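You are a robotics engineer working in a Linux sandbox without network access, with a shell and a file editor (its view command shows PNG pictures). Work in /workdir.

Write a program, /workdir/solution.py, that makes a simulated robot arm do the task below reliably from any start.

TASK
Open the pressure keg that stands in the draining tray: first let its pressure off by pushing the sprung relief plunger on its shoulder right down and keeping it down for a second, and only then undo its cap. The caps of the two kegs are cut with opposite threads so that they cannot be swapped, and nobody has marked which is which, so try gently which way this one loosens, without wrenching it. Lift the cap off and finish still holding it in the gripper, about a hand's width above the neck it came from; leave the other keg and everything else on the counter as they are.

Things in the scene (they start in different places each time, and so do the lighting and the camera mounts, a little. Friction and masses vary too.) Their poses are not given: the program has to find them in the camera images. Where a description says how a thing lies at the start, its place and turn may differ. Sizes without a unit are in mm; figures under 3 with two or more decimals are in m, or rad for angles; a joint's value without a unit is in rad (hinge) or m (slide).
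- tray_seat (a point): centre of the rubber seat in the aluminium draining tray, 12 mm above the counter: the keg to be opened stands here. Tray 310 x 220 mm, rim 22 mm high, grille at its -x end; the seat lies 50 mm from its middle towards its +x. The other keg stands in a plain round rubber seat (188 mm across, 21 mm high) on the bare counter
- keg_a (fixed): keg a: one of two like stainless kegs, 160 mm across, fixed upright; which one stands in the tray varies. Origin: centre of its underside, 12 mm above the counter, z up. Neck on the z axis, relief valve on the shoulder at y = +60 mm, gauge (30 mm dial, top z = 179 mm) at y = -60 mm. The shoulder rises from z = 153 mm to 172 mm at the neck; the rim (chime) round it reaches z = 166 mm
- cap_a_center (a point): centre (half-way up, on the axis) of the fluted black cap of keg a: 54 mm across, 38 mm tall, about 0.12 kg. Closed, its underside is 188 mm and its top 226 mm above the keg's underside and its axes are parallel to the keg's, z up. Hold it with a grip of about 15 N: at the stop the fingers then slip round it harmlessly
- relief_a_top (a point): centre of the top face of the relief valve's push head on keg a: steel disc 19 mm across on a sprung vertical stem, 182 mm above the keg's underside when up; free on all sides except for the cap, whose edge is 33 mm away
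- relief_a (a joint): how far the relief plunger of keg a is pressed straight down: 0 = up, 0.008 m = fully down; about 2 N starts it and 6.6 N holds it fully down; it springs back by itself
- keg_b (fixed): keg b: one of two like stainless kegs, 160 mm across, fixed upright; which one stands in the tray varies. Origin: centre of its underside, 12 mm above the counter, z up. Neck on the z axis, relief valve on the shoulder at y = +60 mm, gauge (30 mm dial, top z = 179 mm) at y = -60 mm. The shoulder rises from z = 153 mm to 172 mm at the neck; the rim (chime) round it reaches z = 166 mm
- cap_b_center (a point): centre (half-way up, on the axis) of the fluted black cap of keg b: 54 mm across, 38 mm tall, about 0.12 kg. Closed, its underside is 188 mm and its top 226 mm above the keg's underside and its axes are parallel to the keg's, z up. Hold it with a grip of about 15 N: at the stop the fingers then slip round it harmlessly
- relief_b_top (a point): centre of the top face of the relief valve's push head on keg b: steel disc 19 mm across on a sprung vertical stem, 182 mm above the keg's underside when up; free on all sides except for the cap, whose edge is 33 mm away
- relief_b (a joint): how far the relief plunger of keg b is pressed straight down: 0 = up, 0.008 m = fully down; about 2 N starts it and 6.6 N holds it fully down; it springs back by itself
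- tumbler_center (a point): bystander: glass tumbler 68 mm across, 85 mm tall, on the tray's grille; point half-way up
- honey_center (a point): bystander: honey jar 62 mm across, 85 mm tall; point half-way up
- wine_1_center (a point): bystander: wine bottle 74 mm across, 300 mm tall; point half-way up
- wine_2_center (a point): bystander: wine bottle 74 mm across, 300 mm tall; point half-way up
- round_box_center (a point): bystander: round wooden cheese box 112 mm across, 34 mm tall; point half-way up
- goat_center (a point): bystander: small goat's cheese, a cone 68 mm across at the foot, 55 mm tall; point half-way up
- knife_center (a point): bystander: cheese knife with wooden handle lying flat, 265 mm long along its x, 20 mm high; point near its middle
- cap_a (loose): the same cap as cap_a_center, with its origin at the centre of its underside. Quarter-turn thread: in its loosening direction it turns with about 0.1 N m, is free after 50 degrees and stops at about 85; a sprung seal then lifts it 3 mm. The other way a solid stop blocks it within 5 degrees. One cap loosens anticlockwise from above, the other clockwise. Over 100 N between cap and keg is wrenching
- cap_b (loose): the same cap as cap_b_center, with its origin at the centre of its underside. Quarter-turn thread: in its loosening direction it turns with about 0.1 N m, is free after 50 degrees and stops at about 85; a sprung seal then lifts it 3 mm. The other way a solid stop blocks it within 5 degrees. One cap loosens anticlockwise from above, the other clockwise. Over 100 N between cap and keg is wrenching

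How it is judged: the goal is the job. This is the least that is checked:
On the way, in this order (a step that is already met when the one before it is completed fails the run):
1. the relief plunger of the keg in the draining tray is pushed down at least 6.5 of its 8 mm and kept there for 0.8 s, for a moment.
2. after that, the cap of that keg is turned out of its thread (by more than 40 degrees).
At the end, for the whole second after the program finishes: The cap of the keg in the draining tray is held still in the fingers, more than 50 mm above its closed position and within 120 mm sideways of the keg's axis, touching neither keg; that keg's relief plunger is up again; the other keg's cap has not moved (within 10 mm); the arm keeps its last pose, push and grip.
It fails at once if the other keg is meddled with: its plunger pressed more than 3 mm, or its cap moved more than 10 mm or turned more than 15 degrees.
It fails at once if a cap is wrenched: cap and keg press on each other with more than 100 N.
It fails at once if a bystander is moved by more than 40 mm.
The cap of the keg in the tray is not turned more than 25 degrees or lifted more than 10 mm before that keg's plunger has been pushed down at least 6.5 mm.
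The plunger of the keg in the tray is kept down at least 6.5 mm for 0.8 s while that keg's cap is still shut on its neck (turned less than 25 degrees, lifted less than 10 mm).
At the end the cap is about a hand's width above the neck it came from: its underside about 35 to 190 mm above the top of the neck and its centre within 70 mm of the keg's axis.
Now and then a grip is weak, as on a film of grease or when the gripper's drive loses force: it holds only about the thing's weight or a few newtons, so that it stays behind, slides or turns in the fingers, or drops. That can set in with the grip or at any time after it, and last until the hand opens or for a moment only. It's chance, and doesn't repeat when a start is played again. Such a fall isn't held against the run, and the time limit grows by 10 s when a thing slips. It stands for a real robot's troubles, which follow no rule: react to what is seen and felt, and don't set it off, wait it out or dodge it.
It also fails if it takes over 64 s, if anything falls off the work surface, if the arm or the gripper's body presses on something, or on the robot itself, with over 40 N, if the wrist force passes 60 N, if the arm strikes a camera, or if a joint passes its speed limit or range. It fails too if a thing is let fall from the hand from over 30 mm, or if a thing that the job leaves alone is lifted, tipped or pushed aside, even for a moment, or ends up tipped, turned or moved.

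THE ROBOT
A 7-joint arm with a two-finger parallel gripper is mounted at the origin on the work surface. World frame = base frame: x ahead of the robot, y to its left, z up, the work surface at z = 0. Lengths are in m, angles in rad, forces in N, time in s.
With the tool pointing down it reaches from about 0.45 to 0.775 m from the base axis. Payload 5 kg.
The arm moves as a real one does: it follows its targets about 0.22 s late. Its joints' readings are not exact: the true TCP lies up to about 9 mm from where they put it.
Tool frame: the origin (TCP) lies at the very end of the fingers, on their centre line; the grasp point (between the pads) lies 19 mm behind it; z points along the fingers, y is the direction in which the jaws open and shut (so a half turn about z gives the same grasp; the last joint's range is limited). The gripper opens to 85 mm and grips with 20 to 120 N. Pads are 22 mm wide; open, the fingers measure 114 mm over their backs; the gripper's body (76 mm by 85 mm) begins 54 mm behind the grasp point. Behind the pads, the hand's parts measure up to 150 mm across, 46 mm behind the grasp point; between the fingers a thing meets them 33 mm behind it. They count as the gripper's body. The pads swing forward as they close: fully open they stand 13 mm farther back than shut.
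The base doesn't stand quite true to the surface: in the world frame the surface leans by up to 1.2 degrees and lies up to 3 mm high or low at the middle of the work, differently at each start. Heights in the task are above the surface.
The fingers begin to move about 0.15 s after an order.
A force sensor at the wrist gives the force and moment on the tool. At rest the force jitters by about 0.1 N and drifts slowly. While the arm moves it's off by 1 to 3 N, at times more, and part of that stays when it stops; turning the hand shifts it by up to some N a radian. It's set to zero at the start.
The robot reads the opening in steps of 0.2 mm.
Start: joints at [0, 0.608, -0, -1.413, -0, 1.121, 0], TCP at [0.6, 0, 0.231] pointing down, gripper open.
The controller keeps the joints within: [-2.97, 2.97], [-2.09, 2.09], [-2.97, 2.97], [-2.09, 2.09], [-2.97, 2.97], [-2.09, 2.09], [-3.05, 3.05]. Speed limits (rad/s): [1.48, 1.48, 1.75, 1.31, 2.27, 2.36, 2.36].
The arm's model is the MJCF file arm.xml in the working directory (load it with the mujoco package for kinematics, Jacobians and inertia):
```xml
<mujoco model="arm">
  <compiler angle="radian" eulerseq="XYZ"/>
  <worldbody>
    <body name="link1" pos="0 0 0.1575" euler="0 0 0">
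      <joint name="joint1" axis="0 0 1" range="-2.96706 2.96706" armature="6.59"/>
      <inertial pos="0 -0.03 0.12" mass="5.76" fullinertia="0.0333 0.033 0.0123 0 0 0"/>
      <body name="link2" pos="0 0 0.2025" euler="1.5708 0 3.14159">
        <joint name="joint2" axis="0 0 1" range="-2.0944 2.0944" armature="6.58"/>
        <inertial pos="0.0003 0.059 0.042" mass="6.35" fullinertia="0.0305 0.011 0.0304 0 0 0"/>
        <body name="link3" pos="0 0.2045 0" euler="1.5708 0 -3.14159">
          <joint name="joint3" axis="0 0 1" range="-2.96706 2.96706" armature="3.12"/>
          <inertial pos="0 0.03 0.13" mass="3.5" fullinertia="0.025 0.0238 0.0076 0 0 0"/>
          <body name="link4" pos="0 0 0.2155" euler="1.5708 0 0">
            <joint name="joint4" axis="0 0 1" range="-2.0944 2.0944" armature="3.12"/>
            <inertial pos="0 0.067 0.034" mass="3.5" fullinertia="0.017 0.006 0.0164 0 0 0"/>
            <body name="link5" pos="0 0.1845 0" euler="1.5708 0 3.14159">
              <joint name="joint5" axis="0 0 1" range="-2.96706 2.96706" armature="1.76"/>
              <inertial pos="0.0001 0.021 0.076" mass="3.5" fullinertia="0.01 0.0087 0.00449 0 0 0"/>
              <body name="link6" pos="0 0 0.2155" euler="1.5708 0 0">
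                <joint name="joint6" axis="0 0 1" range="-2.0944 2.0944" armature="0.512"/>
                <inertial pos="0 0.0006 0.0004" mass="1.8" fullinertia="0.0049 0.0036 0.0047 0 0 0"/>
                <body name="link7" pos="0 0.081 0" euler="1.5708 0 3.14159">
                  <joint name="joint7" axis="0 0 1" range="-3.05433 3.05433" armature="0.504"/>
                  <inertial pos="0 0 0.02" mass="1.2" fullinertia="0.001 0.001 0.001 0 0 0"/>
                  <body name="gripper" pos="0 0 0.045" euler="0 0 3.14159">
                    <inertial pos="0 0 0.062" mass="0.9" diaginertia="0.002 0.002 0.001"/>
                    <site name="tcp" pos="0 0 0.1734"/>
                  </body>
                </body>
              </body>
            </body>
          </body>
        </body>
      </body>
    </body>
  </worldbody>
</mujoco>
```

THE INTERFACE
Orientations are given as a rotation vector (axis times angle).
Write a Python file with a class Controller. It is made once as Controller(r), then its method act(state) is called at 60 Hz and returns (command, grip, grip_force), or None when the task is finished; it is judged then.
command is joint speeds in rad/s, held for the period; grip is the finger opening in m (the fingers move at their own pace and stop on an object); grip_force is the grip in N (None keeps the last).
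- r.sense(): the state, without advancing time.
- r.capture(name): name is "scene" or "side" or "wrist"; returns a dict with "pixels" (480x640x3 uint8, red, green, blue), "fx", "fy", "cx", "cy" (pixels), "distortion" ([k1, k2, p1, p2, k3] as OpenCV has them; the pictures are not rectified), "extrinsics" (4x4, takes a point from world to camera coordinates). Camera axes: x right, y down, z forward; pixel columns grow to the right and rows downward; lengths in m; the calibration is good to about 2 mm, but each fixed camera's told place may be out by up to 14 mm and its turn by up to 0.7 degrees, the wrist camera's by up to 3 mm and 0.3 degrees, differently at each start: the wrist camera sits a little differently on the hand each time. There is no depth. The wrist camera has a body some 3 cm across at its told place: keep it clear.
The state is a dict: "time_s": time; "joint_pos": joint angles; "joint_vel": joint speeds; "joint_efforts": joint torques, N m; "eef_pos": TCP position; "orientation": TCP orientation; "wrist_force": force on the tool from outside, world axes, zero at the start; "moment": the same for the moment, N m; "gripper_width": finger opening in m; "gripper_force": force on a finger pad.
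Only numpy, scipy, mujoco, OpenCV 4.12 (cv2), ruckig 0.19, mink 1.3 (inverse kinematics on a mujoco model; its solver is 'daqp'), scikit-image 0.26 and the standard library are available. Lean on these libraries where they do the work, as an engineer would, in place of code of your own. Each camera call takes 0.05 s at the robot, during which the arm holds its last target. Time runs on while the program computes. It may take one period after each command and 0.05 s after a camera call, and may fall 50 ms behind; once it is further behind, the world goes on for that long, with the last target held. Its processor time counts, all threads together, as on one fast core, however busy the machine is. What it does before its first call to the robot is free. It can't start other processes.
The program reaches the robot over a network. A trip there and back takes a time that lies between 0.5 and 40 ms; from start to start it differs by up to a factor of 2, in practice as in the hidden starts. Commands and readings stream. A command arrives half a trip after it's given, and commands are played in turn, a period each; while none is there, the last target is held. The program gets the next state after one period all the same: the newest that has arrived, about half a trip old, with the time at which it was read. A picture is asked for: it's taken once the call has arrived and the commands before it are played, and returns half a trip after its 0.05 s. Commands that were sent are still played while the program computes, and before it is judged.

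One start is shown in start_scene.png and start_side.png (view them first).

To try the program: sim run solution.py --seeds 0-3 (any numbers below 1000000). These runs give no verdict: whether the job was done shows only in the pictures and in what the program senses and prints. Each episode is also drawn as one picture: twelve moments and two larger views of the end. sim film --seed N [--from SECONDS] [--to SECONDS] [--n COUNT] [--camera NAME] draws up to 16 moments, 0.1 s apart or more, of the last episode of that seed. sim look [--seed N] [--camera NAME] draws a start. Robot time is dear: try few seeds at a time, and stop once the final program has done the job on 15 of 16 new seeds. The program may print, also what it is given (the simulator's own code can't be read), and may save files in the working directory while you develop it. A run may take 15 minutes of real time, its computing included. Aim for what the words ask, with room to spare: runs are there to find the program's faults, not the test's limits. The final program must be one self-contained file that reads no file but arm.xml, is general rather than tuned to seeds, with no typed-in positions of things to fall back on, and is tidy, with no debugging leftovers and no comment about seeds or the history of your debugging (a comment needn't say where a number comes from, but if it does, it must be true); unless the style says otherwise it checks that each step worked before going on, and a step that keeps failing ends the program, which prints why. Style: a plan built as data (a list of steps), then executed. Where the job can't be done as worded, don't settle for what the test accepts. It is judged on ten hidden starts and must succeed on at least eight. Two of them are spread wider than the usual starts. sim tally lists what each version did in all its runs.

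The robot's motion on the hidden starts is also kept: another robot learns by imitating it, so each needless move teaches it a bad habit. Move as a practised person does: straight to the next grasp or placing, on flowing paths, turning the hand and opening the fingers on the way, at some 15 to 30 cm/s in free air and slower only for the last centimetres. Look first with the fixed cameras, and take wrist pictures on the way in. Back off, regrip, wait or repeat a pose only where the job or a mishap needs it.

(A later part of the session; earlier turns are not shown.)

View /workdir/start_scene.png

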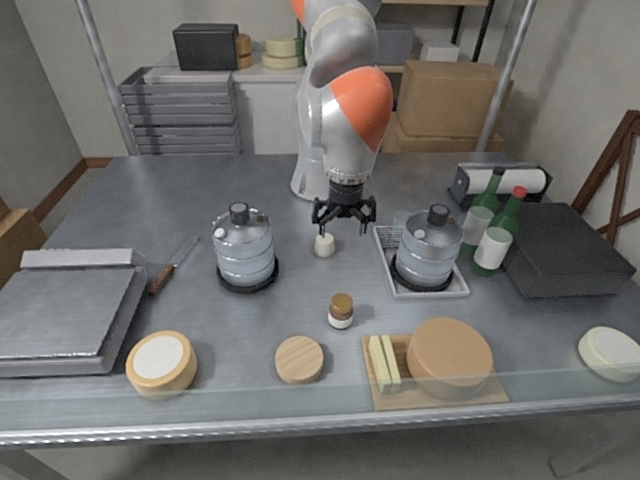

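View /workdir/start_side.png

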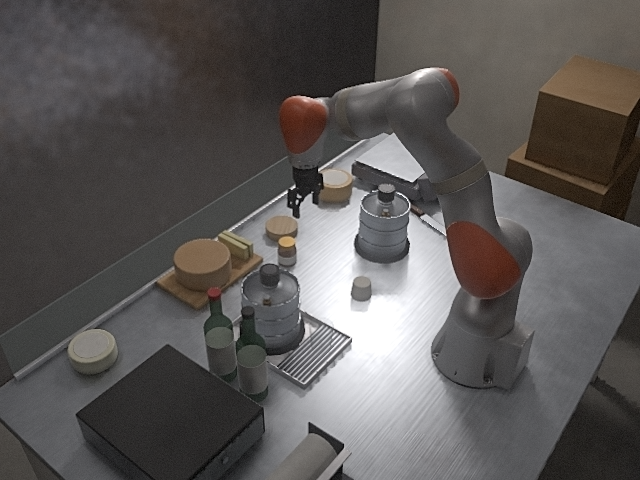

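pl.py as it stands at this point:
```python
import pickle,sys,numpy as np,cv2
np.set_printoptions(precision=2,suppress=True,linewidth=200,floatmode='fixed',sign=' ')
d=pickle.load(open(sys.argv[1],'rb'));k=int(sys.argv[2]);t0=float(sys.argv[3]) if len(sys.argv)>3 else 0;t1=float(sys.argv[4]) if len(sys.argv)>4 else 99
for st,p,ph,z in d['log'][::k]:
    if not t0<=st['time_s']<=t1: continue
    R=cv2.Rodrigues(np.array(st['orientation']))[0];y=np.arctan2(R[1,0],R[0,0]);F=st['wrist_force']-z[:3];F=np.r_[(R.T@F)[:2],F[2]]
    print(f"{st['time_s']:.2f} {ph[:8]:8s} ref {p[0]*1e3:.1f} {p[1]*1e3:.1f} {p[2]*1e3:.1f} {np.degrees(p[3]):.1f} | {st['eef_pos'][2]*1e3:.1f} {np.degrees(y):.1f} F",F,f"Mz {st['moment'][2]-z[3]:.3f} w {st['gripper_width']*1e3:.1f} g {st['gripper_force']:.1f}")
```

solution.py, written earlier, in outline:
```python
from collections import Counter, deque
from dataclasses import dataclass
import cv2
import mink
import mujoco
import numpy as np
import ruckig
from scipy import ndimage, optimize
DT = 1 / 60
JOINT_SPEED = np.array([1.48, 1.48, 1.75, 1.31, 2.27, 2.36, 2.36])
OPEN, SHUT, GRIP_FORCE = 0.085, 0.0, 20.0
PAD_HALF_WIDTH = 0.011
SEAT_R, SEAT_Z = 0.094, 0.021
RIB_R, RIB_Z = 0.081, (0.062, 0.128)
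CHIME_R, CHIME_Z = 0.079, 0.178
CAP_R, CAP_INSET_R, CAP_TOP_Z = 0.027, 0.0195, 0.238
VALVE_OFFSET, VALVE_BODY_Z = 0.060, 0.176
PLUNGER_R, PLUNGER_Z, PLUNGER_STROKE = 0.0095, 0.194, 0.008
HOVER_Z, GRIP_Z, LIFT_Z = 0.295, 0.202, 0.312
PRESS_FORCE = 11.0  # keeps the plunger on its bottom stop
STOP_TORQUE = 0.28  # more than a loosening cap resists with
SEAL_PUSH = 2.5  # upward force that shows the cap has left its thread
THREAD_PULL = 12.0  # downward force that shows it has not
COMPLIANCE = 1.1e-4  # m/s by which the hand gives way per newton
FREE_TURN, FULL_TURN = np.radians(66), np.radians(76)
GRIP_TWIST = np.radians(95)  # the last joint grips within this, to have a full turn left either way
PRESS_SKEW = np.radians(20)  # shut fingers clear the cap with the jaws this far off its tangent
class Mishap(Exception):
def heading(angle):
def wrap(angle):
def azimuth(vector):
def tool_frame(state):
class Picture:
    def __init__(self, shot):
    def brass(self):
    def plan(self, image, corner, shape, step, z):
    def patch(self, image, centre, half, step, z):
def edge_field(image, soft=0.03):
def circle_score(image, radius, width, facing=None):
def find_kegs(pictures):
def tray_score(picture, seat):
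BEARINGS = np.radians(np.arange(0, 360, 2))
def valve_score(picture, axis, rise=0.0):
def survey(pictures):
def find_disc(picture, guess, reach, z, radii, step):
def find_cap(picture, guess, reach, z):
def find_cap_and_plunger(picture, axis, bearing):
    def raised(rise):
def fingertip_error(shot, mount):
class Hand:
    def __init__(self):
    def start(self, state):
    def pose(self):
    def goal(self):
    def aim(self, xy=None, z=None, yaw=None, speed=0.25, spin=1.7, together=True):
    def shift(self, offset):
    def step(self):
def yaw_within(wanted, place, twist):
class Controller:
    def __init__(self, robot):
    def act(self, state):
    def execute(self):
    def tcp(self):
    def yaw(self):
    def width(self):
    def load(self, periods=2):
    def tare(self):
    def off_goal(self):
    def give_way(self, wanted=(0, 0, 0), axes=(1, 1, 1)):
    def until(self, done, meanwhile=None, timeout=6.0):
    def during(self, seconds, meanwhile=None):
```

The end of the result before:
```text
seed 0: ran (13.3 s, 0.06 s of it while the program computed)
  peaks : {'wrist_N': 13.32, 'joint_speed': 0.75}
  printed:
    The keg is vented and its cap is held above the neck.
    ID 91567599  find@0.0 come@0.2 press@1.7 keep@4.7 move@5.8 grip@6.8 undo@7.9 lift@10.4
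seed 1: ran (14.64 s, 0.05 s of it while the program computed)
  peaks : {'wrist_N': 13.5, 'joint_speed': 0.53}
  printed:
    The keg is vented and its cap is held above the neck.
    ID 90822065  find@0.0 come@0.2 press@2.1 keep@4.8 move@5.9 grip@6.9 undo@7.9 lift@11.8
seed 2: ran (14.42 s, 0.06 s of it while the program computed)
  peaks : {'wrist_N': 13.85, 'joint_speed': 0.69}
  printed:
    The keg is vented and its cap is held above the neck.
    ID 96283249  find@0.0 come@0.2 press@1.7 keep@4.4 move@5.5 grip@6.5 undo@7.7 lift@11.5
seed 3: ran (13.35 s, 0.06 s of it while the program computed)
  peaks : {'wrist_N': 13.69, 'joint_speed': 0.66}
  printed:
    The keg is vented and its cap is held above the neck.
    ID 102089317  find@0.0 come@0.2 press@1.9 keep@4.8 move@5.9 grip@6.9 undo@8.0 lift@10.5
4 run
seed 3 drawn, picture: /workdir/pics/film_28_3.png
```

```bash
cd /workdir; python pl.py data/run1.pkl 4 1.7 13.5| cut -c1-130; cat > an.py <<'E'
import sys,pickle,numpy as np,cv2
from solution import *
np.set_printoptions(precision=1,suppress=True,linewidth=200,floatmode='fixed',sign=' ')
for n in sys.argv[1:]:
    d=pickle.load(open(f'data/run{n}.pkl','rb'));L=d['log'];v=d['v']
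    ph=lambda k:[l for l in L if l[2].startswith(k)]
    F=lambda l:np.r_[l[0]['wrist_force'],l[0]['moment'][2]]-l[3]
    h=ph('keep');u=ph('undo');g=ph('grip');p=ph('press')
    R=tool_frame(u[0][0])[:2,:2]
    touch=[l[0]['eef_pos'][2] for l in p if l[0]['gripper_force']>.5][0]
    sh=[s for s in d['shots'] if s[3].startswith('come')][-1]
    r0=find_cap_and_plunger(Picture(sh[1]),v['axis'],v['bearing'])
    fz=np.array([F(l)[2] for l in h])
    print(n,'camerr',v['camera_error']*1e3,'gripshift',R.T@(u[0][1][:2]-v['axis'])*1e3,'turnshift',R.T@(u[-1][1][:2]-v['axis'])*1e3,
     'dz %.1f'%((r0[2]-v['rise'])*1e3),'stroke %.1f'%((touch-max(l[0]['eef_pos'][2] for l in h))*1e3),'hold %.1f-%.1f'%(fz.min(),fz.max()),
     'gripF %.1f'%max(np.linalg.norm(F(l)[:3]) for l in g),'turnF %.1f'%max(np.linalg.norm(F(l)[:2]) for l in u),'Mz %.2f'%max(abs(F(l)[3]) for l in u),'seal %.1f'%np.mean([F(l)[2] for l in u[-10:]]),
     'way',v['way'],'endw %.1f g %.0f'%(L[-1][0]['gripper_width']*1e3,L[-1][0]['gripper_force']),'ming %.0f'%min(l[0]['gripper_force'] for l in u+ph('lift')),'q7 %.0f'%max(abs(np.degrees(l[0]['joint_pos'][6])) for l in L))
E
python an.py 0 1 2 3
```

View /workdir/pics/film_28_1.png

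```text
1.73 come ove ref 543.3 -267.7 295.0 -106.5 | 295.0 -84.9 F [-0.90  0.94 -1.28] Mz -0.003 w 0.0 g 0.0
1.80 come ove ref 540.2 -280.0 295.0 -112.0 | 295.0 -91.3 F [-1.56  2.08  2.23] Mz -0.022 w 0.0 g 0.0
1.87 come ove ref 537.1 -288.7 295.0 -116.2 | 295.0 -97.6 F [ 0.08  1.22  4.52] Mz -0.014 w 0.0 g 0.0
1.93 come ove ref 534.0 -293.8 294.7 -118.8 | 295.0 -103.6 F [-0.60 -1.15 -0.38] Mz -0.019 w 0.0 g 0.0
2.00 come ove ref 532.2 -295.8 292.6 -119.9 | 295.0 -108.8 F [ 0.78  0.53 -0.90] Mz -0.016 w 0.0 g 0.0
2.07 come ove ref 532.0 -296.0 287.4 -120.0 | 294.7 -112.9 F [ 0.85  0.92  0.38] Mz -0.019 w 0.0 g 0.0
2.18 press th ref 532.0 -296.1 279.8 -120.0 | 291.8 -117.2 F [-0.31  0.29  0.08] Mz -0.018 w 0.0 g 0.0
2.25 press th ref 532.2 -296.5 269.9 -120.0 | 288.8 -118.4 F [-0.31 -0.00 -0.01] Mz -0.020 w 0.0 g 0.0
2.32 press th ref 532.4 -297.0 257.1 -120.0 | 284.7 -119.1 F [-0.47  0.16  1.65] Mz -0.008 w 0.0 g 0.0
2.38 press th ref 532.6 -297.5 243.1 -120.0 | 278.4 -119.5 F [-0.33  0.78  1.91] Mz -0.024 w 0.0 g 0.0
2.45 press th ref 532.7 -298.0 229.7 -120.0 | 269.5 -119.7 F [ 1.17  0.44  1.48] Mz -0.011 w 0.0 g 0.0
2.52 press th ref 532.9 -298.5 218.5 -120.0 | 258.5 -119.9 F [-0.25  1.32  2.22] Mz -0.008 w 0.0 g 0.0
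2.58 press th ref 533.1 -299.0 210.9 -120.0 | 246.6 -119.9 F [-1.26  1.04 -0.39] Mz -0.017 w 0.0 g 0.0
2.65 press th ref 533.3 -299.5 206.7 -120.0 | 235.1 -120.0 F [-0.58  0.61  0.30] Mz -0.007 w 0.0 g 0.0
2.72 press th ref 533.5 -300.0 205.6 -120.0 | 225.1 -120.0 F [ 0.79 -0.01 -0.42] Mz -0.021 w 0.0 g 0.0
2.78 press th ref 533.5 -300.0 206.3 -120.0 | 217.4 -120.0 F [-0.18  1.00  0.34] Mz -0.010 w 0.0 g 0.0
2.85 press th ref 533.5 -300.0 207.2 -120.0 | 212.5 -120.0 F [-0.01  0.43 -1.02] Mz -0.014 w 0.0 g 0.0
2.92 press th ref 533.5 -300.0 206.7 -120.0 | 209.7 -120.0 F [ 0.40  1.00 -0.63] Mz -0.014 w 0.0 g 0.0
2.98 press th ref 533.5 -300.0 205.6 -120.0 | 208.4 -120.0 F [ 0.18  1.08 -0.21] Mz -0.024 w 0.0 g 0.0
3.05 press th ref 533.5 -300.0 204.5 -120.0 | 207.6 -120.0 F [ 0.36  0.65 -0.13] Mz -0.012 w 0.0 g 0.0
3.12 press th ref 533.5 -300.0 203.5 -120.0 | 206.7 -120.0 F [ 0.02  0.51  0.18] Mz -0.012 w 0.0 g 0.0
3.18 press th ref 533.5 -300.0 202.4 -120.0 | 205.8 -120.0 F [-0.04  0.81  0.06] Mz -0.008 w 0.0 g 0.0
3.25 press th ref 533.5 -300.0 201.3 -120.0 | 204.8 -120.0 F [-0.36 -0.03 -0.42] Mz 0.001 w 0.0 g 0.0
3.32 press th ref 533.5 -300.0 200.3 -120.0 | 203.8 -120.0 F [ 0.14  0.22 -0.27] Mz -0.001 w 0.0 g 0.0
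3.38 press th ref 533.5 -300.0 199.2 -120.0 | 202.8 -120.0 F [ 0.46 -0.12 -0.26] Mz -0.001 w 0.0 g 0.0
3.45 press th ref 533.5 -300.0 198.1 -120.0 | 201.7 -120.0 F [-0.02  0.25  0.27] Mz 0.008 w 0.0 g 0.0
3.52 press th ref 533.5 -300.0 197.1 -120.0 | 200.7 -120.0 F [ 0.39  0.61 -0.08] Mz -0.003 w 0.0 g 0.0
3.58 press th ref 533.5 -300.0 196.0 -120.0 | 199.6 -120.0 F [ 0.29  0.54  1.35] Mz -0.008 w 0.0 g 1.0
3.65 press th ref 533.5 -300.0 194.9 -120.0 | 198.6 -120.0 F [ 0.19  0.62  1.88] Mz -0.002 w 0.0 g 1.3
3.72 press th ref 533.5 -300.0 193.9 -120.0 | 197.6 -120.0 F [ 0.27  0.82  3.03] Mz -0.010 w 0.0 g 1.6
3.78 press th ref 533.5 -300.0 192.8 -120.0 | 196.5 -120.0 F [-0.06  1.08  3.69] Mz -0.013 w 0.0 g 1.9
3.85 press th ref 533.5 -300.0 192.4 -120.0 | 195.5 -120.0 F [ 0.09  1.26  3.95] Mz -0.001 w 0.0 g 2.2
3.92 press th ref 533.5 -300.0 192.4 -120.0 | 194.5 -120.0 F [ 0.52  1.87  4.48] Mz -0.015 w 0.0 g 2.5
3.98 press th ref 533.5 -300.0 192.4 -120.0 | 193.7 -120.0 F [ 0.44  1.68  5.19] Mz -0.007 w 0.0 g 2.7
4.05 press th ref 533.5 -300.0 192.4 -120.0 | 193.2 -120.0 F [ 0.39  1.74  5.54] Mz -0.009 w 0.0 g 2.8
4.12 press th ref 533.5 -300.0 192.3 -120.0 | 193.0 -120.0 F [ 0.48  1.60  5.84] Mz -0.010 w 0.0 g 2.9
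4.18 press th ref 533.5 -300.0 192.2 -120.0 | 192.8 -120.0 F [ 0.63  1.70  5.84] Mz -0.009 w 0.0 g 3.0
4.25 press th ref 533.5 -300.0 192.1 -120.0 | 192.7 -120.0 F [ 0.74  1.69  5.80] Mz -0.008 w 0.0 g 3.0
4.32 press th ref 533.5 -300.0 192.1 -120.0 | 192.6 -120.0 F [ 0.57  1.67  5.98] Mz -0.010 w 0.0 g 3.0
4.38 press th ref 533.5 -300.0 192.0 -120.0 | 192.5 -120.0 F [ 0.51  1.83  6.07] Mz -0.005 w 0.0 g 3.0
4.45 press th ref 533.5 -300.0 191.9 -120.0 | 192.4 -120.0 F [ 0.73  1.94  6.07] Mz -0.006 w 0.0 g 3.1
4.52 press th ref 533.5 -300.0 191.8 -120.0 | 192.3 -120.0 F [ 0.58  1.74  6.12] Mz -0.001 w 0.0 g 3.1
4.58 press th ref 533.5 -300.0 191.7 -120.0 | 192.2 -120.0 F [ 0.63  1.83  6.30] Mz -0.016 w 0.0 g 3.1
4.65 press th ref 533.5 -300.0 191.7 -120.0 | 192.2 -120.0 F [ 0.81  1.74  6.31] Mz -0.007 w 0.0 g 3.1
4.72 press th ref 533.5 -300.0 191.6 -120.0 | 192.1 -120.0 F [ 0.67  2.19  7.46] Mz -0.005 w 0.0 g 3.8
4.78 press th ref 533.5 -300.0 191.5 -120.0 | 192.1 -120.0 F [ 0.63  2.54  8.77] Mz -0.004 w 0.0 g 4.5
4.85 keep the ref 533.5 -300.0 191.5 -120.0 | 192.0 -120.0 F [  0.59   2.84  10.26] Mz -0.003 w 0.0 g 5.2
4.92 keep the ref 533.5 -300.0 191.5 -120.0 | 192.0 -120.0 F [  0.67   3.17  11.40] Mz -0.013 w 0.0 g 5.8
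4.98 keep the ref 533.5 -300.0 191.5 -120.0 | 192.0 -120.0 F [  1.00   3.49  12.34] Mz -0.009 w 0.0 g 6.2
5.05 keep the ref 533.5 -300.0 191.5 -120.0 | 192.0 -120.0 F [  0.77   3.65  12.75] Mz -0.007 w 0.0 g 6.4
5.12 keep the ref 533.5 -300.0 191.5 -120.0 | 192.0 -120.0 F [  0.72   3.59  13.01] Mz -0.006 w 0.0 g 6.5
5.18 keep the ref 533.5 -300.0 191.5 -120.0 | 192.0 -120.0 F [  0.71   3.74  13.02] Mz -0.018 w 0.0 g 6.5
5.25 keep the ref 533.5 -300.0 191.6 -120.0 | 192.0 -120.0 F [  0.85   3.77  12.75] Mz -0.001 w 0.0 g 6.4
5.32 keep the ref 533.5 -300.0 191.6 -120.0 | 192.0 -120.0 F [  0.77   3.66  12.88] Mz -0.000 w 0.0 g 6.4
5.38 keep the ref 533.5 -300.0 191.6 -120.0 | 192.0 -120.0 F [  0.77   3.75  12.67] Mz 0.001 w 0.0 g 6.3
5.50 keep the ref 533.5 -300.0 191.6 -120.0 | 192.0 -120.0 F [  0.81   3.70  12.25] Mz -0.003 w 0.0 g 6.1
5.57 keep the ref 533.5 -300.0 191.6 -120.0 | 192.0 -120.0 F [  0.66   3.84  12.32] Mz -0.003 w 0.0 g 6.1
5.63 keep the ref 533.5 -300.0 191.6 -120.0 | 192.0 -120.0 F [  0.63   3.72  12.03] Mz -0.007 w 0.0 g 6.0
5.70 keep the ref 533.5 -300.0 191.6 -120.0 | 192.0 -120.0 F [  0.77   3.71  11.82] Mz -0.011 w 0.0 g 5.9
5.77 keep the ref 533.5 -300.0 191.6 -120.0 | 192.0 -120.0 F [  0.79   3.90  11.66] Mz -0.014 w 0.0 g 5.9
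5.83 keep the ref 533.5 -300.0 191.6 -120.0 | 192.0 -120.0 F [  0.83   3.68  11.58] Mz -0.018 w 0.0 g 5.8
5.90 move rou ref 533.5 -300.0 191.6 -120.0 | 192.0 -120.0 F [  0.74   3.66  11.51] Mz -0.011 w 0.0 g 5.7
5.97 move rou ref 533.5 -300.0 192.2 -120.0 | 192.0 -120.0 F [  0.76   3.79  11.38] Mz -0.014 w 0.0 g 5.7
6.03 move rou ref 533.5 -300.0 194.9 -120.0 | 192.0 -120.0 F [  0.94   3.33  10.35] Mz -0.006 w 0.0 g 5.2
6.10 move rou ref 533.5 -300.0 199.4 -120.0 | 192.3 -120.0 F [ 0.61  2.12  5.79] Mz -0.003 w 0.0 g 3.1
6.17 move rou ref 533.5 -300.0 204.1 -120.0 | 193.5 -120.0 F [ 0.62  1.23  4.59] Mz -0.019 w 0.0 g 2.7
6.23 move rou ref 533.5 -300.0 207.2 -120.0 | 196.0 -120.0 F [-0.13  1.77  3.38] Mz -0.001 w 0.0 g 1.9
6.30 move rou ref 533.5 -300.0 208.0 -120.0 | 199.3 -120.0 F [ 0.03  0.65  1.37] Mz -0.006 w 0.0 g 0.9
6.37 move rou ref 533.5 -300.0 208.1 -120.0 | 202.4 -120.0 F [ 0.14  0.49 -0.33] Mz -0.006 w 1.3 g 0.0
6.43 move rou ref 533.5 -300.0 208.1 -120.0 | 204.7 -120.0 F [-0.52 -0.04  0.59] Mz -0.009 w 10.8 g 0.0
6.50 move rou ref 533.5 -300.0 208.1 -120.0 | 206.2 -120.0 F [ 0.26 -0.30 -0.08] Mz 0.001 w 20.7 g 0.0
6.57 move rou ref 533.1 -300.6 208.1 -120.0 | 207.0 -120.0 F [-0.10  0.20  0.09] Mz -0.005 w 30.8 g 0.0
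6.63 move rou ref 531.4 -303.4 208.1 -120.0 | 207.5 -120.0 F [-0.08 -0.11  0.09] Mz -0.005 w 40.7 g 0.0
6.70 move rou ref 527.5 -309.6 208.1 -120.0 | 207.8 -120.0 F [ 0.31  0.08  0.20] Mz -0.011 w 50.7 g 0.0
6.77 move rou ref 521.7 -318.8 208.1 -120.0 | 207.9 -120.0 F [-0.70 -0.03  0.22] Mz -0.004 w 60.4 g 0.0
6.83 move rou ref 515.1 -329.2 208.1 -120.0 | 208.0 -120.0 F [-1.42  0.47 -1.73] Mz -0.003 w 69.9 g 0.0
6.90 move rou ref 508.8 -339.1 208.1 -120.0 | 208.0 -120.0 F [-0.90 -0.08 -0.63] Mz -0.004 w 79.0 g 0.0
6.97 grip the ref 503.8 -346.7 208.1 -120.0 | 208.1 -120.0 F [-0.36  1.73  0.84] Mz 0.005 w 84.7 g 0.0
7.03 grip the ref 501.0 -350.9 208.1 -120.0 | 208.1 -120.0 F [-0.01 -0.13  0.09] Mz -0.005 w 84.9 g 0.0
7.10 grip the ref 500.4 -352.2 208.1 -120.0 | 208.1 -120.0 F [ 0.65  0.93  0.37] Mz 0.001 w 84.9 g 0.0
7.17 grip the ref 500.4 -352.3 208.1 -120.0 | 208.1 -120.0 F [ 0.58  1.21 -0.30] Mz 0.003 w 84.9 g 0.0
7.23 grip the ref 500.4 -352.3 208.1 -120.0 | 208.1 -120.0 F [ 1.62 -0.13 -0.90] Mz 0.002 w 84.9 g 0.0
7.30 grip the ref 500.4 -352.3 208.1 -120.0 | 208.1 -120.0 F [ 1.44 -0.18 -0.54] Mz 0.000 w 84.9 g 0.0
7.37 grip the ref 500.4 -352.3 208.1 -120.0 | 208.1 -120.0 F [ 0.88  0.38  0.23] Mz 0.007 w 84.9 g 0.0
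7.43 grip the ref 500.4 -352.3 208.1 -120.0 | 208.1 -120.0 F [ 0.24  0.01  0.18] Mz 0.002 w 84.9 g 0.0
7.50 grip the ref 500.4 -352.3 208.1 -120.0 | 208.1 -120.0 F [ 0.28  0.15  0.22] Mz 0.002 w 77.3 g 0.0
7.57 grip the ref 500.4 -352.3 208.1 -120.0 | 208.1 -120.0 F [ 0.35  0.30 -0.13] Mz -0.007 w 68.2 g 0.0
7.63 grip the ref 500.4 -352.3 208.1 -120.0 | 208.1 -120.0 F [-0.25  0.02 -0.01] Mz 0.004 w 58.5 g 0.0
7.70 grip the ref 500.4 -352.3 208.1 -120.0 | 208.2 -120.0 F [-1.09  2.58  5.27] Mz -0.000 w 54.0 g 19.9
7.77 grip the ref 500.4 -352.3 208.1 -120.0 | 208.2 -120.0 F [-1.42  2.41  5.53] Mz 0.001 w 54.0 g 20.2
7.83 grip the ref 500.4 -352.3 208.2 -120.0 | 208.2 -120.0 F [-1.52  2.13  4.97] Mz -0.004 w 54.0 g 20.1
7.90 grip the ref 500.4 -352.3 208.2 -120.0 | 208.2 -120.0 F [-1.55  1.81  4.29] Mz 0.003 w 54.0 g 20.2
7.97 undo the ref 500.4 -352.2 208.2 -119.8 | 208.2 -120.0 F [-1.57  1.26  3.51] Mz -0.003 w 54.0 g 20.4
8.03 undo the ref 500.4 -352.2 208.2 -119.3 | 208.3 -120.0 F [-1.40  1.05  2.85] Mz 0.002 w 54.0 g 20.5
8.10 undo the ref 500.4 -352.2 208.3 -118.8 | 208.3 -119.9 F [-1.28  1.02  2.54] Mz -0.047 w 54.0 g 20.6
8.17 undo the ref 500.4 -352.2 208.3 -118.2 | 208.3 -119.6 F [-1.26  0.35  1.91] Mz -0.068 w 54.0 g 20.7
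8.23 undo the ref 500.4 -352.2 208.3 -117.7 | 208.3 -119.3 F [-1.19  0.37  1.14] Mz -0.058 w 54.0 g 20.8
8.30 undo the ref 500.4 -352.2 208.3 -117.2 | 208.3 -118.9 F [-0.88  0.35  1.52] Mz -0.062 w 54.0 g 20.8
8.37 undo the ref 500.4 -352.2 208.3 -116.6 | 208.3 -118.4 F [-0.41 -0.06  1.16] Mz -0.069 w 54.0 g 20.9
8.43 undo the ref 500.4 -352.2 208.3 -116.1 | 208.3 -117.9 F [-0.58 -0.39  0.70] Mz -0.051 w 54.0 g 20.9
8.50 undo the ref 500.4 -352.2 208.3 -115.6 | 208.3 -117.4 F [-0.31 -0.68  0.41] Mz -0.070 w 54.0 g 21.0
8.57 undo the ref 500.4 -352.2 208.3 -115.0 | 208.3 -116.8 F [-0.12 -0.44  0.24] Mz -0.070 w 54.0 g 21.0
8.63 undo the ref 500.4 -352.2 208.3 -114.5 | 208.3 -116.3 F [-0.09 -0.36  0.39] Mz -0.073 w 54.0 g 21.0
8.70 undo the ref 500.4 -352.2 208.3 -114.0 | 208.3 -115.8 F [ 0.13 -0.62 -0.02] Mz -0.080 w 54.0 g 21.0
8.77 undo the ref 500.4 -352.2 208.3 -113.4 | 208.3 -115.2 F [-0.65 -0.70  0.44] Mz -0.127 w 54.0 g 21.0
8.83 undo the ref 500.4 -352.2 208.3 -112.9 | 208.3 -114.7 F [-1.27 -0.32  0.79] Mz -0.229 w 54.0 g 21.0
8.90 undo the ref 500.4 -352.2 208.3 -112.4 | 208.3 -114.2 F [-1.46  0.01  0.35] Mz -0.513 w 54.0 g 20.9
8.97 undo the ref 500.4 -352.2 208.3 -112.7 | 208.3 -113.7 F [-1.91 -0.01  0.62] Mz -0.851 w 54.0 g 20.9
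9.03 undo the ref 500.4 -352.2 208.3 -114.4 | 208.3 -113.2 F [-1.70 -0.36  0.24] Mz -1.011 w 54.0 g 21.1
9.10 undo the ref 500.4 -352.1 208.3 -116.6 | 208.3 -113.2 F [-1.57 -0.11  0.32] Mz -0.934 w 54.0 g 21.1
9.17 undo the ref 500.5 -352.1 208.3 -118.9 | 208.3 -113.7 F [-0.92  0.07  0.41] Mz -0.338 w 54.0 g 21.2
9.23 undo the ref 500.5 -352.1 208.3 -121.0 | 208.3 -114.9 F [-0.92 -0.09  0.90] Mz 0.066 w 54.0 g 21.3
9.30 undo the ref 500.5 -352.1 208.3 -122.2 | 208.3 -116.6 F [-1.49  0.04  0.60] Mz 0.054 w 54.0 g 21.3
9.37 undo the ref 500.5 -352.1 208.3 -122.0 | 208.3 -118.3 F [-0.37 -0.01  0.58] Mz 0.054 w 54.0 g 21.3
9.43 undo the ref 500.5 -352.1 208.3 -121.6 | 208.3 -119.8 F [-1.02  0.28  0.62] Mz 0.049 w 54.0 g 21.3
9.50 undo the ref 500.5 -352.1 208.3 -121.7 | 208.3 -120.7 F [-0.88  0.17  0.07] Mz 0.062 w 54.0 g 21.3
9.57 undo the ref 500.5 -352.1 208.3 -122.2 | 208.3 -121.1 F [-0.99  0.10  0.58] Mz 0.041 w 54.0 g 21.3
9.63 undo the ref 500.5 -352.1 208.3 -122.7 | 208.3 -121.4 F [-0.80  0.13  0.26] Mz 0.048 w 54.0 g 21.3
9.70 undo the ref 500.5 -352.1 208.3 -123.3 | 208.3 -121.8 F [-0.85 -0.14  0.54] Mz 0.052 w 54.0 g 21.3
9.77 undo the ref 500.5 -352.1 208.3 -123.8 | 208.3 -122.2 F [-0.82 -0.02  0.64] Mz 0.045 w 54.0 g 21.3
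9.83 undo the ref 500.5 -352.1 208.3 -124.3 | 208.3 -122.6 F [-0.71 -0.12  0.40] Mz 0.039 w 54.0 g 21.3
9.90 undo the ref 500.5 -352.1 208.3 -124.9 | 208.3 -123.1 F [-0.50  0.08  0.07] Mz 0.044 w 54.0 g 21.3
9.97 undo the ref 500.5 -352.1 208.3 -125.4 | 208.3 -123.6 F [-0.55  0.21 -0.28] Mz 0.040 w 54.0 g 21.3
10.03 undo the ref 500.5 -352.1 208.3 -125.9 | 208.3 -124.1 F [-0.70 -0.15  0.07] Mz 0.038 w 54.0 g 21.3
10.10 undo the ref 500.5 -352.1 208.3 -126.5 | 208.3 -124.7 F [-1.01 -0.32  0.07] Mz 0.043 w 54.0 g 21.3
10.17 undo the ref 500.5 -352.0 208.3 -127.0 | 208.3 -125.2 F [-0.83  0.19  0.78] Mz 0.046 w 54.0 g 21.3
10.23 undo the ref 500.5 -352.0 208.3 -127.5 | 208.3 -125.7 F [-0.68 -0.12  0.76] Mz 0.040 w 54.0 g 21.3
10.30 undo the ref 500.5 -352.0 208.3 -128.1 | 208.3 -126.3 F [-0.78 -0.65  0.35] Mz 0.047 w 54.0 g 21.3
10.37 undo the ref 500.5 -352.0 208.3 -128.7 | 208.3 -126.8 F [-0.67 -0.08  0.45] Mz 0.050 w 54.0 g 21.3
10.43 undo the ref 500.5 -352.0 208.3 -130.0 | 208.3 -127.3 F [-0.81  0.07  0.79] Mz 0.037 w 54.0 g 21.3
10.50 undo the ref 500.5 -352.0 208.3 -132.8 | 208.3 -127.9 F [-1.00 -0.19  0.30] Mz 0.037 w 54.0 g 21.3
10.57 undo the ref 500.5 -352.0 208.3 -136.2 | 208.3 -128.9 F [-0.96  0.22 -0.13] Mz 0.040 w 54.0 g 21.4
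10.63 undo the ref 500.5 -352.0 208.3 -139.6 | 208.3 -130.6 F [-0.94 -0.26 -0.18] Mz 0.041 w 54.0 g 21.4
10.70 undo the ref 500.5 -352.0 208.3 -143.0 | 208.3 -132.9 F [-0.02  0.09  1.18] Mz 0.031 w 54.0 g 21.4
10.77 undo the ref 500.5 -352.0 208.3 -146.5 | 208.4 -135.7 F [-0.09  1.05  0.07] Mz 0.045 w 54.0 g 21.4
10.83 undo the ref 500.5 -352.0 208.3 -149.9 | 208.4 -138.8 F [-0.12  1.91  0.81] Mz 0.047 w 54.0 g 21.4
10.90 undo the ref 500.5 -352.0 208.3 -153.3 | 208.4 -142.0 F [-0.44  0.57  1.09] Mz 0.037 w 54.0 g 21.4
10.97 undo the ref 500.5 -352.0 208.3 -156.8 | 208.4 -145.3 F [-0.31  0.34  1.59] Mz 0.035 w 54.0 g 21.4
11.03 undo the ref 500.5 -352.0 208.3 -160.2 | 208.4 -148.7 F [ 1.37 -0.08  1.23] Mz 0.038 w 54.0 g 21.5
11.10 undo the ref 500.5 -352.0 208.3 -163.7 | 208.4 -152.1 F [ 0.88  0.13  1.05] Mz 0.042 w 54.0 g 21.5
11.17 undo the ref 500.5 -352.0 208.4 -167.1 | 208.4 -155.5 F [ 0.43  0.12  1.08] Mz 0.044 w 54.0 g 21.5
11.23 undo the ref 500.5 -352.0 208.4 -170.5 | 208.4 -158.9 F [-0.72  1.06  2.65] Mz 0.026 w 54.0 g 21.6
11.30 undo the ref 500.5 -352.0 208.4 -174.0 | 208.5 -162.4 F [-0.34  1.52  4.14] Mz 0.017 w 54.0 g 21.7
11.37 undo the ref 500.5 -352.0 208.4 -177.4 | 208.6 -165.8 F [-1.40  0.89  5.92] Mz 0.021 w 54.0 g 21.8
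11.43 undo the ref 500.5 -352.0 208.4 -180.8 | 208.6 -169.2 F [-0.19 -0.04  4.32] Mz 0.020 w 54.0 g 21.8
11.50 undo the ref 500.5 -352.0 208.4 -183.8 | 208.6 -172.7 F [-0.70  0.35  4.65] Mz 0.018 w 54.0 g 21.8
11.57 undo the ref 500.5 -352.0 208.4 -185.6 | 208.6 -176.1 F [-0.66  0.34  4.92] Mz 0.024 w 54.0 g 21.8
11.63 undo the ref 500.5 -352.0 208.5 -186.0 | 208.7 -179.2 F [-0.21  0.39  5.07] Mz 0.017 w 54.0 g 21.8
11.70 undo the ref 500.5 -352.0 208.5 -186.0 | 208.7 178.2 F [-0.63  0.69  4.24] Mz 0.023 w 54.0 g 21.8
11.77 lift the ref 500.5 -352.0 208.5 -186.0 | 208.7 176.5 F [-1.22  0.83  5.47] Mz 0.022 w 54.0 g 21.8
11.83 lift the ref 500.5 -352.0 209.5 -186.0 | 208.7 175.4 F [-1.05  0.73  5.63] Mz 0.015 w 54.0 g 21.8
11.90 lift the ref 500.5 -352.0 212.7 -186.0 | 208.8 174.8 F [-1.08  1.01  5.33] Mz 0.014 w 54.0 g 21.8
11.97 lift the ref 500.5 -352.0 217.3 -186.0 | 209.3 174.4 F [-2.03  0.10  4.18] Mz 0.027 w 54.0 g 21.7
12.03 lift the ref 500.5 -352.0 221.9 -186.0 | 210.9 174.2 F [-2.42  0.50  3.34] Mz 0.027 w 54.0 g 21.7
12.10 lift the ref 500.5 -352.0 226.6 -186.0 | 213.4 174.1 F [-1.10  1.36 -2.66] Mz 0.012 w 54.0 g 21.4
12.17 lift the ref 500.5 -352.0 231.3 -186.0 | 216.9 174.1 F [-0.31  1.18 -1.78] Mz 0.006 w 54.0 g 21.4
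12.23 lift the ref 500.5 -352.0 236.9 -186.0 | 220.9 174.0 F [-0.06  1.33 -0.89] Mz 0.000 w 54.0 g 21.4
12.30 lift the ref 500.5 -352.0 245.2 -186.0 | 225.3 174.0 F [-0.98  0.61 -0.90] Mz -0.001 w 54.0 g 21.4
12.37 lift the ref 500.5 -352.0 256.6 -186.0 | 230.3 174.0 F [-0.29  0.09 -2.03] Mz 0.005 w 54.0 g 21.4
12.43 lift the ref 500.5 -352.0 269.7 -186.0 | 236.7 174.0 F [-0.70 -0.13 -1.85] Mz 0.008 w 54.0 g 21.4
12.50 lift the ref 500.5 -352.0 283.0 -186.0 | 245.0 174.0 F [ 0.60  0.56 -0.44] Mz 0.004 w 54.0 g 21.4
12.57 lift the ref 500.5 -352.0 295.8 -186.0 | 255.3 174.0 F [-0.77  0.74 -0.89] Mz 0.003 w 54.0 g 21.4
12.63 lift the ref 500.5 -352.0 306.3 -186.0 | 266.8 174.0 F [-0.38  0.43 -0.24] Mz -0.000 w 54.0 g 21.4
12.70 lift the ref 500.5 -352.0 313.5 -186.0 | 278.7 174.0 F [ 0.13  0.20  1.56] Mz 0.011 w 54.0 g 21.4
12.77 lift the ref 500.5 -352.0 317.1 -186.0 | 290.1 174.0 F [ 0.33 -0.77  1.05] Mz 0.007 w 54.0 g 21.4
12.83 lift the ref 500.5 -352.0 318.0 -186.0 | 299.7 174.0 F [-0.70  0.72  0.45] Mz 0.008 w 54.0 g 21.4
12.90 lift the ref 500.5 -352.0 318.1 -186.0 | 306.9 174.0 F [-2.00  1.04  0.50] Mz 0.003 w 54.0 g 21.4
12.97 lift the ref 500.5 -352.0 318.1 -186.0 | 311.6 174.0 F [-0.52  0.86  0.59] Mz 0.006 w 54.0 g 21.4
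13.03 lift the ref 500.5 -352.0 318.1 -186.0 | 314.5 174.0 F [-0.11  0.60  0.15] Mz 0.006 w 54.0 g 21.4
13.10 lift the ref 500.5 -352.0 318.1 -186.0 | 316.1 174.0 F [-0.19  0.98 -0.65] Mz 0.000 w 54.0 g 21.4
13.17 lift the ref 500.5 -352.0 318.1 -186.0 | 317.0 174.0 F [-0.27  0.94 -0.43] Mz 0.014 w 54.0 g 21.4
0 camerr [-3.3  1.6] gripshift [-0.0  0.1] turnshift [-0.1  0.1] dz 3.5 stroke 8.1 hold 9.4-13.5 gripF 16.7 turnF 2.1 Mz 0.05 seal 5.2 way 1 endw 54.0 g 21 ming 20 q7 89
1 camerr [-2.5 -1.4] gripshift [-0.0  0.1] turnshift [-0.4  0.1] dz -2.8 stroke 8.1 hold 9.3-13.1 gripF 16.6 turnF 2.8 Mz 1.03 seal 4.9 way -1 endw 54.0 g 21 ming 20 q7 151
2 camerr [-3.1  1.2] gripshift [-0.1  0.2] turnshift [-0.2  0.4] dz -0.2 stroke 8.0 hold 9.7-14.3 gripF 22.9 turnF 3.2 Mz 0.89 seal 4.9 way -1 endw 54.0 g 21 ming 20 q7 139
3 camerr [-1.6  0.4] gripshift [-0.1  0.0] turnshift [-0.2  0.0] dz 2.8 stroke 8.0 hold 9.6-14.0 gripF 17.3 turnF 2.2 Mz 0.09 seal 5.1 way 1 endw 54.0 g 22 ming 20 q7 90
```

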